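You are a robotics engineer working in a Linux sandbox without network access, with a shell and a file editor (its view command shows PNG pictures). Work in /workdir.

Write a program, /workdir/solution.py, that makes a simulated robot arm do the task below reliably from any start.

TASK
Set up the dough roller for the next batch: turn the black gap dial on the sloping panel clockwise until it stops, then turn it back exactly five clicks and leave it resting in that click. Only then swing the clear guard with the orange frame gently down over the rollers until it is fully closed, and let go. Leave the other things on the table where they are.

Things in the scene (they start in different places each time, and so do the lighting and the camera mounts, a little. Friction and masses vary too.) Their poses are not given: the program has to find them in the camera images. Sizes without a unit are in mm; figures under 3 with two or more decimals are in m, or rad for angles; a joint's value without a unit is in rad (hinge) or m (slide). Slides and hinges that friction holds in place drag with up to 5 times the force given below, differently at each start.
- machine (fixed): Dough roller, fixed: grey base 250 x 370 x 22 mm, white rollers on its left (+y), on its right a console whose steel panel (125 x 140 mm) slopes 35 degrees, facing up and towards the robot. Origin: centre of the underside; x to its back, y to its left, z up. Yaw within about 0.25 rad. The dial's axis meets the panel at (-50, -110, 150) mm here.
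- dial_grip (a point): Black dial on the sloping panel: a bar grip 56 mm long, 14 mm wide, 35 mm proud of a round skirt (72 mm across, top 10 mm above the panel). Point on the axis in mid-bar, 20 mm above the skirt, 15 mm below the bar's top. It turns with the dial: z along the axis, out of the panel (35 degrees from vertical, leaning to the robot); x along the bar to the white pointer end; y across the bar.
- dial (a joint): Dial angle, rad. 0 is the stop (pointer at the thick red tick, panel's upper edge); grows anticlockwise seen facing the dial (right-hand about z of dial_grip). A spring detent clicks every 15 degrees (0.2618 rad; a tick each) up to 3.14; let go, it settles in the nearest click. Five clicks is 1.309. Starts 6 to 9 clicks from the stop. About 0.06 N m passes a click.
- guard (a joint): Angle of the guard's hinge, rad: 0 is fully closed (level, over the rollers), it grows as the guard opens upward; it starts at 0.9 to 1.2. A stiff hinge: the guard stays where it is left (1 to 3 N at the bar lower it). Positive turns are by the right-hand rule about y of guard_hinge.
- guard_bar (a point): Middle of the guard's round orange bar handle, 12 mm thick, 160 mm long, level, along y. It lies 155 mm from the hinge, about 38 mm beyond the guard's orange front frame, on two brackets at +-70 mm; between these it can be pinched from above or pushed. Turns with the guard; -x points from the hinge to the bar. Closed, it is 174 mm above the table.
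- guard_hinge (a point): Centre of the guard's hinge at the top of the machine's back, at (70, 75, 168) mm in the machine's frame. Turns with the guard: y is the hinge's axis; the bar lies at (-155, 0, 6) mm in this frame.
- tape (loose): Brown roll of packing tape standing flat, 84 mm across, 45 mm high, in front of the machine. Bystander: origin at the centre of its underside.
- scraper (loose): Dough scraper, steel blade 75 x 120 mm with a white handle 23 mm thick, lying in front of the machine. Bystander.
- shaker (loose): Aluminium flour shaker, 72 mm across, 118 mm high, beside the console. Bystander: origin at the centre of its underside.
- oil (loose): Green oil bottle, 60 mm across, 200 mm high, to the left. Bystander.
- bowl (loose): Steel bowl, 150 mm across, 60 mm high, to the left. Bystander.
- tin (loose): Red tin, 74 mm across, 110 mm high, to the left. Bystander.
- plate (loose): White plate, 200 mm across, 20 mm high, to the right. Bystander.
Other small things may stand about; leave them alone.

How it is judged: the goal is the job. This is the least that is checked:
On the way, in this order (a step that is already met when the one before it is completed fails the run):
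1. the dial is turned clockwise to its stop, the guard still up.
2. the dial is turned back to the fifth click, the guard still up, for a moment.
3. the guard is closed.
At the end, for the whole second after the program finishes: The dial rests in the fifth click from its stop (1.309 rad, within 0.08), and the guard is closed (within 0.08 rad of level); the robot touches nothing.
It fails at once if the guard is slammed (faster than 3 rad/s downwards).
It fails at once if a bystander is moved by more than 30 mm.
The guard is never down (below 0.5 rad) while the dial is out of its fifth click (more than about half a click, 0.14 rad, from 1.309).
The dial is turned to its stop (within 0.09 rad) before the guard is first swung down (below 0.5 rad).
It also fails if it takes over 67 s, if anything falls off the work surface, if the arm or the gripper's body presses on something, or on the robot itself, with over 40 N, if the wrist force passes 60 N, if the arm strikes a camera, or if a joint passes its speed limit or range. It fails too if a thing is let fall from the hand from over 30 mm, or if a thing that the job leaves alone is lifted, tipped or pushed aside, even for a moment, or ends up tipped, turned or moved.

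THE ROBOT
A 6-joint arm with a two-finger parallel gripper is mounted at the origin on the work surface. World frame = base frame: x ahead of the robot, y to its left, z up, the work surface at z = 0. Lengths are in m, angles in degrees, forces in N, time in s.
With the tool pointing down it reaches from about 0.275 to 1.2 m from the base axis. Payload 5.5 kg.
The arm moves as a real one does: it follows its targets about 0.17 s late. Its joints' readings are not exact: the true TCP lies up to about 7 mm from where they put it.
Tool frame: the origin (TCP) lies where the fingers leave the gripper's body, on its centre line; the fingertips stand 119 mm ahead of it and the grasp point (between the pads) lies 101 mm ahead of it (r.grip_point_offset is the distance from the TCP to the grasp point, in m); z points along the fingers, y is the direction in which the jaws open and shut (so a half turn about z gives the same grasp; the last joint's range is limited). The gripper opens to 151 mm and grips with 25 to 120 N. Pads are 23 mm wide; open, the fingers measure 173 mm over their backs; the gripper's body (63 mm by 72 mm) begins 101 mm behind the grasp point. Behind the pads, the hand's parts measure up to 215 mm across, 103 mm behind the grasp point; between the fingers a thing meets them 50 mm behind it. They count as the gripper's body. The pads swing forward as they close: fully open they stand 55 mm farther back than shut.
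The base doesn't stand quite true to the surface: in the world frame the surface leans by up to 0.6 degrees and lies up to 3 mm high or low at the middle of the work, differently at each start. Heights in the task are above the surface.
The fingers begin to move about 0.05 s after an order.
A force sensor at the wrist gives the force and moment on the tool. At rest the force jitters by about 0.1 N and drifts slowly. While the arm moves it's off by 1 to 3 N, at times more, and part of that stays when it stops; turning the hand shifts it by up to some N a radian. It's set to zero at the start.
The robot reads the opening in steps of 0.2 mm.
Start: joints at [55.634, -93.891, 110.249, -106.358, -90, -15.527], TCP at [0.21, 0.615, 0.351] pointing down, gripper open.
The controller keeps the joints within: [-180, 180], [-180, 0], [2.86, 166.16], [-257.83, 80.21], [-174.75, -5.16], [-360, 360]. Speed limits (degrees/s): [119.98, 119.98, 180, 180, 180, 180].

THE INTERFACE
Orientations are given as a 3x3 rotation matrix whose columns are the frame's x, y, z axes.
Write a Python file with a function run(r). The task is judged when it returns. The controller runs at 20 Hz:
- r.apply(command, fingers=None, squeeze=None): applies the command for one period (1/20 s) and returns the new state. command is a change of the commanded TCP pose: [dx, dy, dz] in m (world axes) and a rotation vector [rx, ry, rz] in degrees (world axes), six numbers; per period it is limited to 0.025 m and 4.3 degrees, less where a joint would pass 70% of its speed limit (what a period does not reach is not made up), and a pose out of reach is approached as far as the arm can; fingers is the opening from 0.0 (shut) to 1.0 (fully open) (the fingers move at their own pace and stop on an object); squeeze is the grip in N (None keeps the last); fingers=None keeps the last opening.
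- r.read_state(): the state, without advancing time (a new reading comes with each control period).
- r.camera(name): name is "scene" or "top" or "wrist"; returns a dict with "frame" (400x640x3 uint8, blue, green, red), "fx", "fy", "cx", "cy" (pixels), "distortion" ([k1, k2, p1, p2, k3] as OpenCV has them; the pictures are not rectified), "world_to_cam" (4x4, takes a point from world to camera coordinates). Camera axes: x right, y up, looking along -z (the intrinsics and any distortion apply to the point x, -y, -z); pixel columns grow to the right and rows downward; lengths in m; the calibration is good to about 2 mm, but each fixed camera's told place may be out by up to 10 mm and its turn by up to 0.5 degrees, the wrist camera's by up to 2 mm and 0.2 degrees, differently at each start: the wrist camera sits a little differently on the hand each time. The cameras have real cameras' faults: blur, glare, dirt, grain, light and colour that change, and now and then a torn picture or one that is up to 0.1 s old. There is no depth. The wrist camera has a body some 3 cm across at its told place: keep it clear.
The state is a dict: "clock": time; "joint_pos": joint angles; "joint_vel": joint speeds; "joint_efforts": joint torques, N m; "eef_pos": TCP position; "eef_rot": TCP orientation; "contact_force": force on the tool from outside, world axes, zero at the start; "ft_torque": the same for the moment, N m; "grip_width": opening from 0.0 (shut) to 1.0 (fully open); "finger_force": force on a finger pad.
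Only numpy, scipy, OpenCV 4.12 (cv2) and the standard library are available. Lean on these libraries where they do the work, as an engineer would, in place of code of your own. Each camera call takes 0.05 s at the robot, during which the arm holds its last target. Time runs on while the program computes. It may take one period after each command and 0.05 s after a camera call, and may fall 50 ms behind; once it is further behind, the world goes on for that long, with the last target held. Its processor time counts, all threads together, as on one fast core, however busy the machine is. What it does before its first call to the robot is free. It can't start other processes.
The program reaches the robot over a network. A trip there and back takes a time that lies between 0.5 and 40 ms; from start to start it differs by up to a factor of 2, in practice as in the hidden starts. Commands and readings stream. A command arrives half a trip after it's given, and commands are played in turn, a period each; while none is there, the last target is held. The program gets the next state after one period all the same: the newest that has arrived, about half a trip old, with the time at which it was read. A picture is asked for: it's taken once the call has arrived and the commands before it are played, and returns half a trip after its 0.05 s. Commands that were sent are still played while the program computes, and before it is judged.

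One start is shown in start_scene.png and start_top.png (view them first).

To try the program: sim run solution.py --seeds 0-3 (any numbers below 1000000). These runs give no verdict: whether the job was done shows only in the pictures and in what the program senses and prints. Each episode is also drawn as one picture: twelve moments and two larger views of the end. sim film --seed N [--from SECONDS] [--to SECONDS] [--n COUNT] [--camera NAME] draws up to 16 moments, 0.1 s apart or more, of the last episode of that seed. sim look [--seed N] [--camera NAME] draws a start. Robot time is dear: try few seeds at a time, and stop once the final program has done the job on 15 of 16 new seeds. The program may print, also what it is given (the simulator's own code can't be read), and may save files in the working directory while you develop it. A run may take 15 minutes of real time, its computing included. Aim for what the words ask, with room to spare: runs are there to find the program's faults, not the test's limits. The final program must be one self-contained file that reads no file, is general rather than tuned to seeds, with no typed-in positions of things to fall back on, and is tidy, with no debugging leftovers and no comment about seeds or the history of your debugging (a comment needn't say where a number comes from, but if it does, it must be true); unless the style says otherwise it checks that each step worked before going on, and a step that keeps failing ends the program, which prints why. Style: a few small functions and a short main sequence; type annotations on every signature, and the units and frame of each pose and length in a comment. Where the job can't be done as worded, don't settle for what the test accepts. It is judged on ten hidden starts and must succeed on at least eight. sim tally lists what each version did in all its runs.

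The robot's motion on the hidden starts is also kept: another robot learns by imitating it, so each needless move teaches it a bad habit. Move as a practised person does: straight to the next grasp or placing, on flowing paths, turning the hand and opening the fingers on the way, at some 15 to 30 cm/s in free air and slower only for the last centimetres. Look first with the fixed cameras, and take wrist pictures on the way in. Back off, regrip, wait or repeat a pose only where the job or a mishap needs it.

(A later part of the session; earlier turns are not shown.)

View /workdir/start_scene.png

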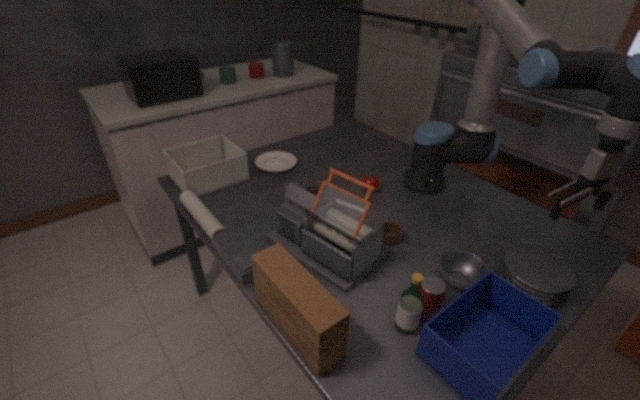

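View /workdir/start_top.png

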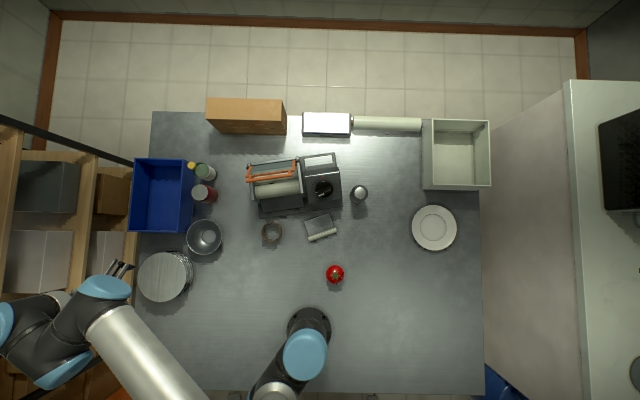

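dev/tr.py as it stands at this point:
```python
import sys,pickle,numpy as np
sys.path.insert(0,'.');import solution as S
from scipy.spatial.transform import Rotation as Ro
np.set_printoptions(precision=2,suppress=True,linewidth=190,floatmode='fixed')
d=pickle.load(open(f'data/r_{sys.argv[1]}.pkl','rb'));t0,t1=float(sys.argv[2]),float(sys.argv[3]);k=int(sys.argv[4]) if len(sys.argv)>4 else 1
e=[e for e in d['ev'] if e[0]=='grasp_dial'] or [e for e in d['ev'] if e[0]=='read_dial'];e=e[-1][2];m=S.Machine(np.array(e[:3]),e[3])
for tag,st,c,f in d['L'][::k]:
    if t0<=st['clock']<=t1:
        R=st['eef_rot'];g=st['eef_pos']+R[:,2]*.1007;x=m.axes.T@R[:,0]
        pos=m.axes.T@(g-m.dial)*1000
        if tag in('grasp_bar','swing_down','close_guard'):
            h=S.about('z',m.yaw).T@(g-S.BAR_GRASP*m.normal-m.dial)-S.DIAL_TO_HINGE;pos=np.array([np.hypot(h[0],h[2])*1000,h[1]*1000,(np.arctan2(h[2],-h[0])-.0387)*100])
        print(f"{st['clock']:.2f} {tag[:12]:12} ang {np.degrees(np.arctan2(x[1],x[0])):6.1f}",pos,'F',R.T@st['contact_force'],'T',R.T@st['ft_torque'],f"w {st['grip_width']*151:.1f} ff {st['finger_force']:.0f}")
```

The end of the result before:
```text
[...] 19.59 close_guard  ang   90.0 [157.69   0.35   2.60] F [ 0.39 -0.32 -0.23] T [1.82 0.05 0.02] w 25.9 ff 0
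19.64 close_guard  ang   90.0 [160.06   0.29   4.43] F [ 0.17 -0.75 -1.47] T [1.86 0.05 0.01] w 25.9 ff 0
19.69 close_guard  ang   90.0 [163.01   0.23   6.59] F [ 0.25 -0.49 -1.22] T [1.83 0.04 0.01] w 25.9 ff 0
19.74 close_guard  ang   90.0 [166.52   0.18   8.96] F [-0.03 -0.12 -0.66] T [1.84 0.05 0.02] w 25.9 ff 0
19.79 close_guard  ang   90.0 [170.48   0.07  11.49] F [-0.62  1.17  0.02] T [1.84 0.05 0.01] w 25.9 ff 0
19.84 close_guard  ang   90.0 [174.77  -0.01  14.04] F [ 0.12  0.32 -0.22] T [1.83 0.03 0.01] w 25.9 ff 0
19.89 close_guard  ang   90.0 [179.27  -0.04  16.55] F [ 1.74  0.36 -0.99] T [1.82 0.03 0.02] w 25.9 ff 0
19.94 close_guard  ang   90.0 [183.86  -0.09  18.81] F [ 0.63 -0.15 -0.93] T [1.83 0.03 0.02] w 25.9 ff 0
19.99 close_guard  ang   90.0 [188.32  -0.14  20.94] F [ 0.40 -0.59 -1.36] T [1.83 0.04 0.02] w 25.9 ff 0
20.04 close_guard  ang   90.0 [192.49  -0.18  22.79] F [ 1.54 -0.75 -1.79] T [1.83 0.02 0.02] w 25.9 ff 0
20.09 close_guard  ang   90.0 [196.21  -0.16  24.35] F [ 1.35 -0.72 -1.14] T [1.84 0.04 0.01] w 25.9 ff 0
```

View /workdir/pics/film_16_1.png

```bash
cd /workdir; python3 dev/tr.py 978314 5.8 7; python3 dev/tr.py 978314 15.6 16.6;  python3 dev/tr.py 978314 18.1 19.5; python3 dev/tr.py 934661 12.3 13
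```

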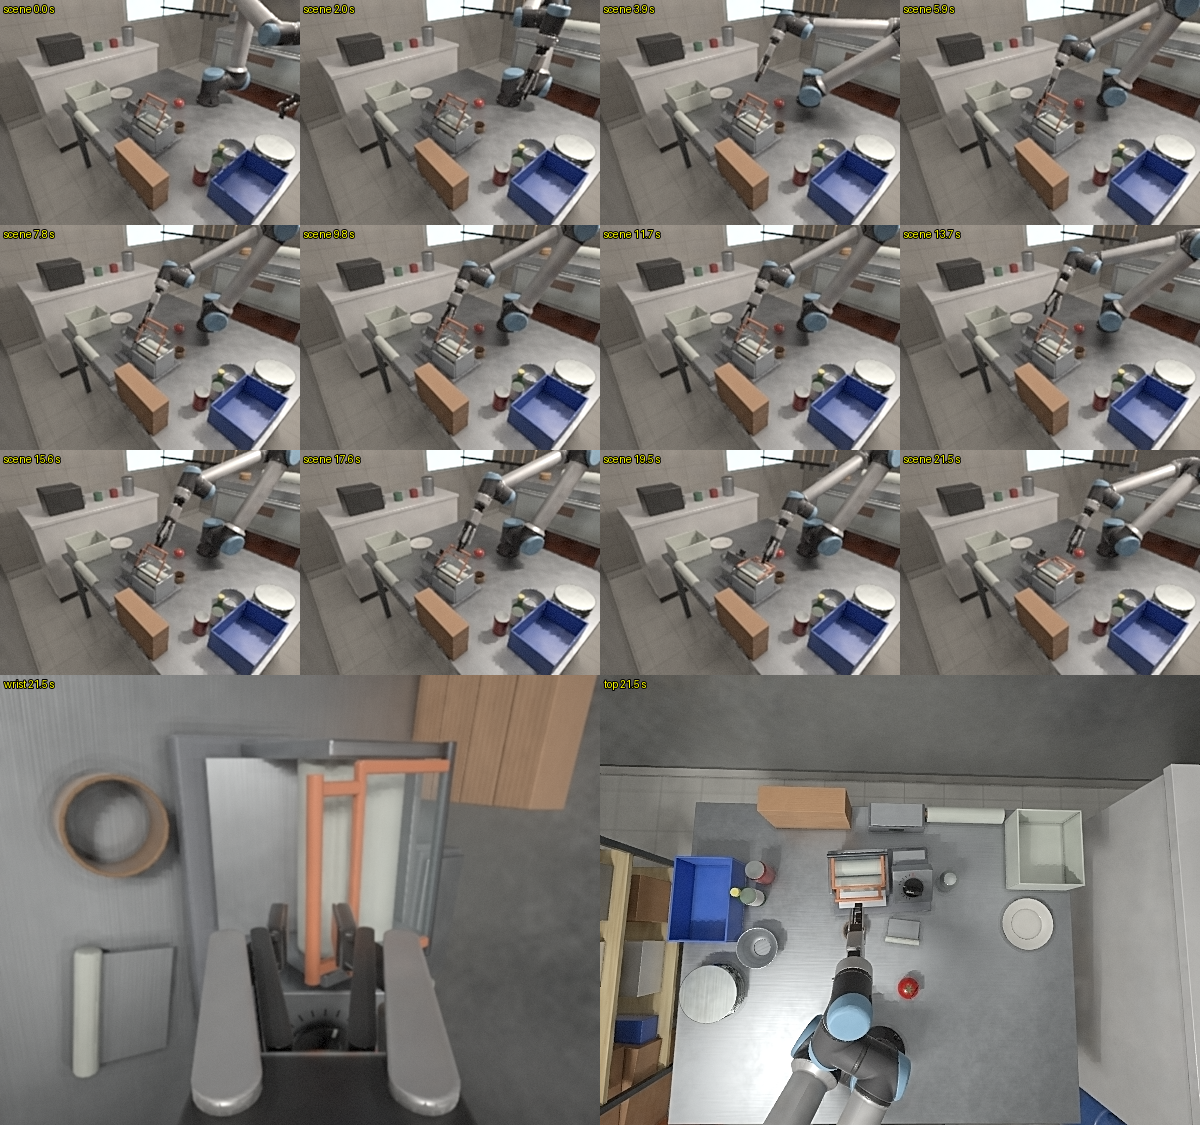

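```text
5.84 grasp_dial   ang  120.0 [-0.18  0.08 40.38] F [ 0.43  0.46 -0.71] T [1.57 0.93 0.02] w 23.1 ff 0
5.89 grasp_dial   ang  120.0 [-0.13  0.05 39.04] F [-0.09  0.23 -0.30] T [1.57 0.95 0.00] w 22.5 ff 0
5.94 grasp_dial   ang  120.0 [-0.14  0.06 38.16] F [ 0.73  0.12 -0.49] T [ 1.57  0.94 -0.00] w 22.0 ff 0
5.99 grasp_dial   ang  120.0 [-0.04  0.04 37.68] F [ 0.70  0.37 -0.43] T [ 1.57  0.94 -0.00] w 21.3 ff 0
6.04 grasp_dial   ang  120.0 [-0.03  0.06 37.37] F [ 0.88  0.66 -0.45] T [1.56 0.95 0.02] w 20.7 ff 0
6.09 grasp_dial   ang  120.0 [ 0.04  0.02 37.24] F [ 0.93  0.39 -0.56] T [ 1.56  0.95 -0.00] w 20.2 ff 0
6.14 grasp_dial   ang  120.0 [ 0.03  0.03 37.14] F [ 0.78  0.36 -0.52] T [ 1.57  0.95 -0.00] w 19.5 ff 0
6.19 grasp_dial   ang  120.0 [ 0.06  0.03 37.09] F [ 0.76  0.52 -0.65] T [ 1.57  0.96 -0.00] w 18.8 ff 0
6.24 grasp_dial   ang  120.0 [ 0.06 -0.02 37.05] F [ 0.65  0.45 -0.47] T [1.57 0.97 0.01] w 18.3 ff 0
6.29 grasp_dial   ang  120.0 [ 0.06  0.01 37.05] F [ 0.64  0.53 -0.56] T [1.57 0.95 0.01] w 17.7 ff 0
6.34 grasp_dial   ang  120.0 [ 0.07  0.01 37.03] F [ 0.54  0.46 -0.43] T [ 1.58  0.95 -0.02] w 17.2 ff 0
6.39 grasp_dial   ang  120.0 [-0.00  0.00 36.99] F [ 0.51  0.46 -0.35] T [ 1.57  0.96 -0.00] w 16.5 ff 0
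6.44 grasp_dial   ang  120.0 [ 0.12  0.04 37.04] F [ 1.57  3.22 -2.39] T [ 0.66  1.41 -0.00] w 15.9 ff 1
6.49 grasp_dial   ang  120.0 [ 0.29  0.14 37.07] F [ 2.18  4.47 -3.09] T [0.05 1.67 0.01] w 15.4 ff 2
6.54 grasp_dial   ang  120.0 [ 0.43  0.17 37.09] F [ 2.38  6.13 -3.22] T [-0.57  1.91  0.02] w 14.9 ff 3
6.59 grasp_dial   ang  120.0 [ 0.54  0.22 37.13] F [ 3.20  7.39 -3.56] T [-1.17  2.06 -0.01] w 14.2 ff 3
6.64 grasp_dial   ang  120.0 [ 0.70  0.33 37.18] F [ 2.66  6.29 -2.27] T [-0.82  1.76  0.01] w 14.0 ff 3
6.69 grasp_dial   ang  120.0 [ 0.75  0.32 37.17] F [ 2.27  5.46 -1.61] T [-0.51  1.58 -0.00] w 14.0 ff 3
6.74 grasp_dial   ang  120.0 [ 0.75  0.37 37.15] F [ 1.97  5.06 -1.59] T [-0.26  1.52 -0.01] w 14.0 ff 2
6.79 grasp_dial   ang  120.0 [ 0.84  0.43 37.17] F [ 2.47  5.35 -2.59] T [-0.28  1.71  0.01] w 13.9 ff 4
6.84 grasp_dial   ang  120.0 [ 0.79  0.37 37.15] F [ 2.35  4.55 -3.02] T [-0.05  1.67 -0.01] w 13.9 ff 4
6.89 turn_to_stop ang  120.0 [ 0.83  0.49 37.13] F [ 2.04  4.40 -2.87] T [0.06 1.62 0.00] w 13.9 ff 4
6.94 turn_to_stop ang  120.0 [ 0.83  0.46 37.15] F [ 2.10  4.17 -2.61] T [ 0.14  1.52 -0.01] w 13.9 ff 4
6.99 turn_to_stop ang  120.0 [ 0.83  0.45 37.16] F [ 1.69  3.86 -2.35] T [ 0.20  1.48 -0.03] w 13.9 ff 4
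15.64 grasp_bar    ang   90.0 [155.50   0.08 105.76] F [ 0.37  0.14 -0.78] T [1.83 0.03 0.00] w 18.7 ff 0
15.69 grasp_bar    ang   90.0 [155.33   0.01 105.73] F [ 0.48  0.19 -0.61] T [ 1.82  0.02 -0.02] w 18.2 ff 0
15.74 grasp_bar    ang   90.0 [155.23  -0.03 105.74] F [ 0.39  0.13 -0.68] T [ 1.84  0.01 -0.00] w 17.5 ff 0
15.79 grasp_bar    ang   90.0 [155.16   0.01 105.70] F [ 0.36  0.02 -0.84] T [ 1.84  0.03 -0.01] w 16.9 ff 0
15.84 grasp_bar    ang   90.0 [155.17   0.02 105.72] F [ 0.36  0.01 -0.72] T [ 1.83  0.00 -0.02] w 16.4 ff 0
15.89 grasp_bar    ang   90.0 [155.20  -0.02 105.76] F [ 0.45  0.00 -0.73] T [ 1.83  0.04 -0.00] w 15.7 ff 0
15.94 grasp_bar    ang   90.0 [155.14   0.02 105.72] F [ 0.54  0.08 -0.75] T [1.84 0.04 0.02] w 15.0 ff 0
15.99 grasp_bar    ang   90.0 [155.11   0.04 105.72] F [ 0.45 -0.02 -0.76] T [ 1.86  0.02 -0.00] w 14.5 ff 0
16.04 grasp_bar    ang   90.0 [155.16   0.04 105.75] F [ 0.33  1.85 -0.80] T [ 1.18  0.03 -0.01] w 13.9 ff 1
16.09 grasp_bar    ang   90.0 [155.25   0.01 105.86] F [0.95 3.72 0.72] T [ 0.55  0.06 -0.04] w 13.4 ff 2
16.14 grasp_bar    ang   90.0 [155.33  -0.02 105.95] F [0.66 5.14 2.27] T [-0.07  0.05 -0.02] w 12.7 ff 2
16.19 grasp_bar    ang   90.0 [155.38   0.00 106.03] F [0.60 5.80 2.59] T [-0.25  0.05 -0.03] w 12.2 ff 3
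16.24 grasp_bar    ang   90.0 [155.40   0.02 106.07] F [0.27 5.23 3.12] T [-0.05  0.05 -0.02] w 12.1 ff 2
16.29 grasp_bar    ang   90.0 [155.44  -0.03 106.13] F [0.38 4.48 2.47] T [ 0.23  0.06 -0.02] w 12.1 ff 2
16.34 grasp_bar    ang   90.0 [155.39  -0.02 106.14] F [0.23 3.87 1.54] T [ 0.47  0.07 -0.04] w 12.1 ff 2
16.39 grasp_bar    ang   90.0 [155.41  -0.06 106.20] F [0.14 4.52 1.39] T [ 0.25  0.09 -0.01] w 11.9 ff 2
16.44 grasp_bar    ang   90.0 [155.44  -0.04 106.23] F [0.43 3.32 0.95] T [ 0.60  0.08 -0.03] w 11.7 ff 3
16.49 swing_down   ang   90.0 [155.42  -0.04 106.24] F [0.39 2.89 0.19] T [ 0.79  0.10 -0.02] w 11.7 ff 3
16.54 swing_down   ang   90.0 [155.41  -0.05 106.23] F [ 0.34  2.85 -0.11] T [ 0.79  0.11 -0.01] w 11.7 ff 3
16.59 swing_down   ang   90.0 [155.40  -0.08 106.18] F [0.13 4.62 1.70] T [ 0.22 -0.01 -0.03] w 11.7 ff 3
18.14 swing_down   ang   90.0 [154.23   0.08  18.02] F [ 2.01  4.12 -3.73] T [ 0.38  0.58 -0.01] w 11.7 ff 3
18.19 swing_down   ang   90.0 [154.24   0.08  15.32] F [ 0.91  4.60 -4.06] T [ 0.37  0.59 -0.03] w 11.7 ff 3
18.24 swing_down   ang   90.0 [154.20   0.04  12.91] F [ 1.75  4.86 -3.73] T [ 0.40  0.53 -0.03] w 11.7 ff 3
18.29 swing_down   ang   90.0 [154.26   0.12  10.57] F [ 1.94  4.08 -4.19] T [ 0.41  0.52 -0.03] w 11.7 ff 3
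18.34 swing_down   ang   90.0 [154.26   0.12   8.60] F [ 0.85  4.32 -3.41] T [ 0.40  0.52 -0.01] w 11.7 ff 3
18.39 swing_down   ang   90.0 [154.32   0.14   6.87] F [ 0.75  3.34 -3.88] T [ 0.40  0.52 -0.02] w 11.7 ff 3
18.44 swing_down   ang   90.0 [154.32   0.18   5.52] F [ 1.99  4.06 -4.51] T [ 0.39  0.51 -0.03] w 11.7 ff 3
18.49 swing_down   ang   90.0 [154.33   0.16   4.48] F [ 1.84  3.60 -3.61] T [ 0.43  0.53 -0.03] w 11.7 ff 3
18.54 swing_down   ang   90.0 [154.34   0.15   3.68] F [ 1.91  3.46 -3.65] T [ 0.39  0.53 -0.03] w 11.7 ff 3
18.59 swing_down   ang   90.0 [154.35   0.15   3.10] F [ 1.82  3.42 -3.93] T [ 0.38  0.54 -0.02] w 11.7 ff 3
18.64 swing_down   ang   90.0 [154.35   0.21   2.63] F [ 1.83  3.89 -4.33] T [ 0.40  0.54 -0.03] w 11.7 ff 3
18.69 swing_down   ang   90.0 [154.34   0.21   2.23] F [ 1.05  4.36 -4.57] T [ 0.40  0.54 -0.01] w 11.7 ff 3
18.74 swing_down   ang   90.0 [154.33   0.20   1.89] F [ 1.96  4.13 -4.14] T [ 0.40  0.50 -0.00] w 11.7 ff 3
18.79 swing_down   ang   90.0 [154.32   0.20   1.58] F [ 1.88  4.17 -4.47] T [ 0.39  0.51 -0.02] w 11.7 ff 3
18.84 swing_down   ang   90.0 [154.33   0.19   1.23] F [ 1.63  4.15 -4.01] T [ 0.39  0.47 -0.03] w 11.7 ff 3
18.89 swing_down   ang   90.0 [154.32   0.20   0.93] F [ 1.62  4.06 -5.76] T [ 0.23  0.44 -0.01] w 11.7 ff 3
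18.94 swing_down   ang   90.0 [154.19   0.17   0.76] F [ 1.94  5.00 -7.36] T [-0.01  0.49 -0.05] w 11.7 ff 4
18.99 swing_down   ang   90.0 [154.05   0.09   0.61] F [ 1.91  6.15 -7.47] T [-0.45  0.46 -0.04] w 11.7 ff 4
19.04 swing_down   ang   90.0 [153.92   0.07   0.46] F [ 1.46  6.79 -8.14] T [-0.86  0.46 -0.00] w 11.7 ff 4
19.09 swing_down   ang   90.1 [153.80   0.03   0.27] F [ 1.25  7.56 -8.47] T [-1.23  0.43 -0.03] w 11.7 ff 4
19.14 close_guard  ang   90.1 [153.68   0.00   0.10] F [ 1.40  8.59 -9.37] T [-1.55  0.44 -0.04] w 11.7 ff 4
19.19 close_guard  ang   90.1 [153.77   0.00  -0.28] F [-0.15  0.50 -0.78] T [ 1.77 -0.03  0.03] w 14.4 ff 0
19.24 close_guard  ang   90.0 [154.47   0.21  -1.28] F [-0.22 -0.47 -0.63] T [ 1.96  0.05 -0.01] w 22.1 ff 0
19.29 close_guard  ang   90.0 [154.72   0.34  -1.71] F [ 0.10  0.12 -0.40] T [1.87 0.05 0.01] w 25.9 ff 0
19.34 close_guard  ang   90.0 [154.80   0.33  -1.84] F [ 0.09  0.32 -0.26] T [1.86 0.03 0.01] w 25.9 ff 0
19.39 close_guard  ang   90.0 [155.03   0.36  -1.70] F [0.39 0.30 0.25] T [1.84 0.04 0.01] w 25.9 ff 0
19.44 close_guard  ang   90.0 [155.61   0.40  -1.25] F [0.32 0.09 0.92] T [1.84 0.04 0.01] w 25.9 ff 0
19.49 close_guard  ang   90.0 [156.72   0.36  -0.32] F [-0.06 -0.12  0.87] T [1.86 0.00 0.01] w 25.9 ff 0
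12.33 turn_back    ang   69.2 [ 1.61  2.30 37.11] F [1.61 1.94 1.31] T [1.25 0.30 0.07] w 13.9 ff 6
12.38 turn_back    ang   70.8 [ 1.62  2.25 37.10] F [1.99 1.46 1.76] T [1.17 0.32 0.07] w 13.9 ff 6
12.43 turn_back    ang   72.1 [ 1.64  2.30 37.12] F [1.63 2.14 0.99] T [1.07 0.33 0.04] w 13.9 ff 6
12.48 turn_back    ang   73.1 [ 1.63  2.29 37.11] F [2.48 1.57 0.95] T [1.06 0.36 0.02] w 13.9 ff 6
12.53 turn_back    ang   73.8 [ 1.66  2.26 37.13] F [2.28 1.93 0.78] T [1.11 0.38 0.03] w 13.9 ff 6
12.58 turn_back    ang   74.3 [ 1.67  2.26 37.13] F [2.83 1.82 1.15] T [1.14 0.41 0.02] w 13.9 ff 6
12.63 turn_back    ang   74.6 [ 1.67  2.24 37.11] F [2.69 1.88 0.33] T [1.15 0.43 0.02] w 13.9 ff 6
12.68 turn_back    ang   74.8 [ 1.63  2.19 37.14] F [ 0.55 -0.08 -1.71] T [ 1.73 -0.44  0.02] w 16.4 ff 0
12.73 turn_back    ang   74.9 [ 1.59  2.11 37.14] F [ 0.38 -0.40 -1.59] T [ 1.80 -0.44  0.01] w 24.1 ff 0
12.78 turn_back    ang   74.9 [ 1.52  2.13 37.11] F [ 0.55 -0.66 -1.53] T [ 1.78 -0.43  0.00] w 32.2 ff 0
12.83 turn_back    ang   75.0 [ 1.53  2.03 37.19] F [ 0.42 -0.47 -1.11] T [ 1.78 -0.43  0.02] w 39.2 ff 0
12.88 turn_back    ang   75.0 [ 1.40  2.12 37.42] F [ 0.45 -0.25 -0.62] T [ 1.79 -0.40 -0.01] w 40.0 ff 0
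12.93 turn_back    ang   75.0 [ 1.38  2.08 38.30] F [ 0.83  0.16 -0.35] T [ 1.77 -0.43  0.01] w 40.0 ff 0
12.98 turn_back    ang   75.0 [ 1.30  2.07 39.97] F [-0.49  0.37 -0.18] T [ 1.77 -0.43  0.03] w 40.0 ff 0
```

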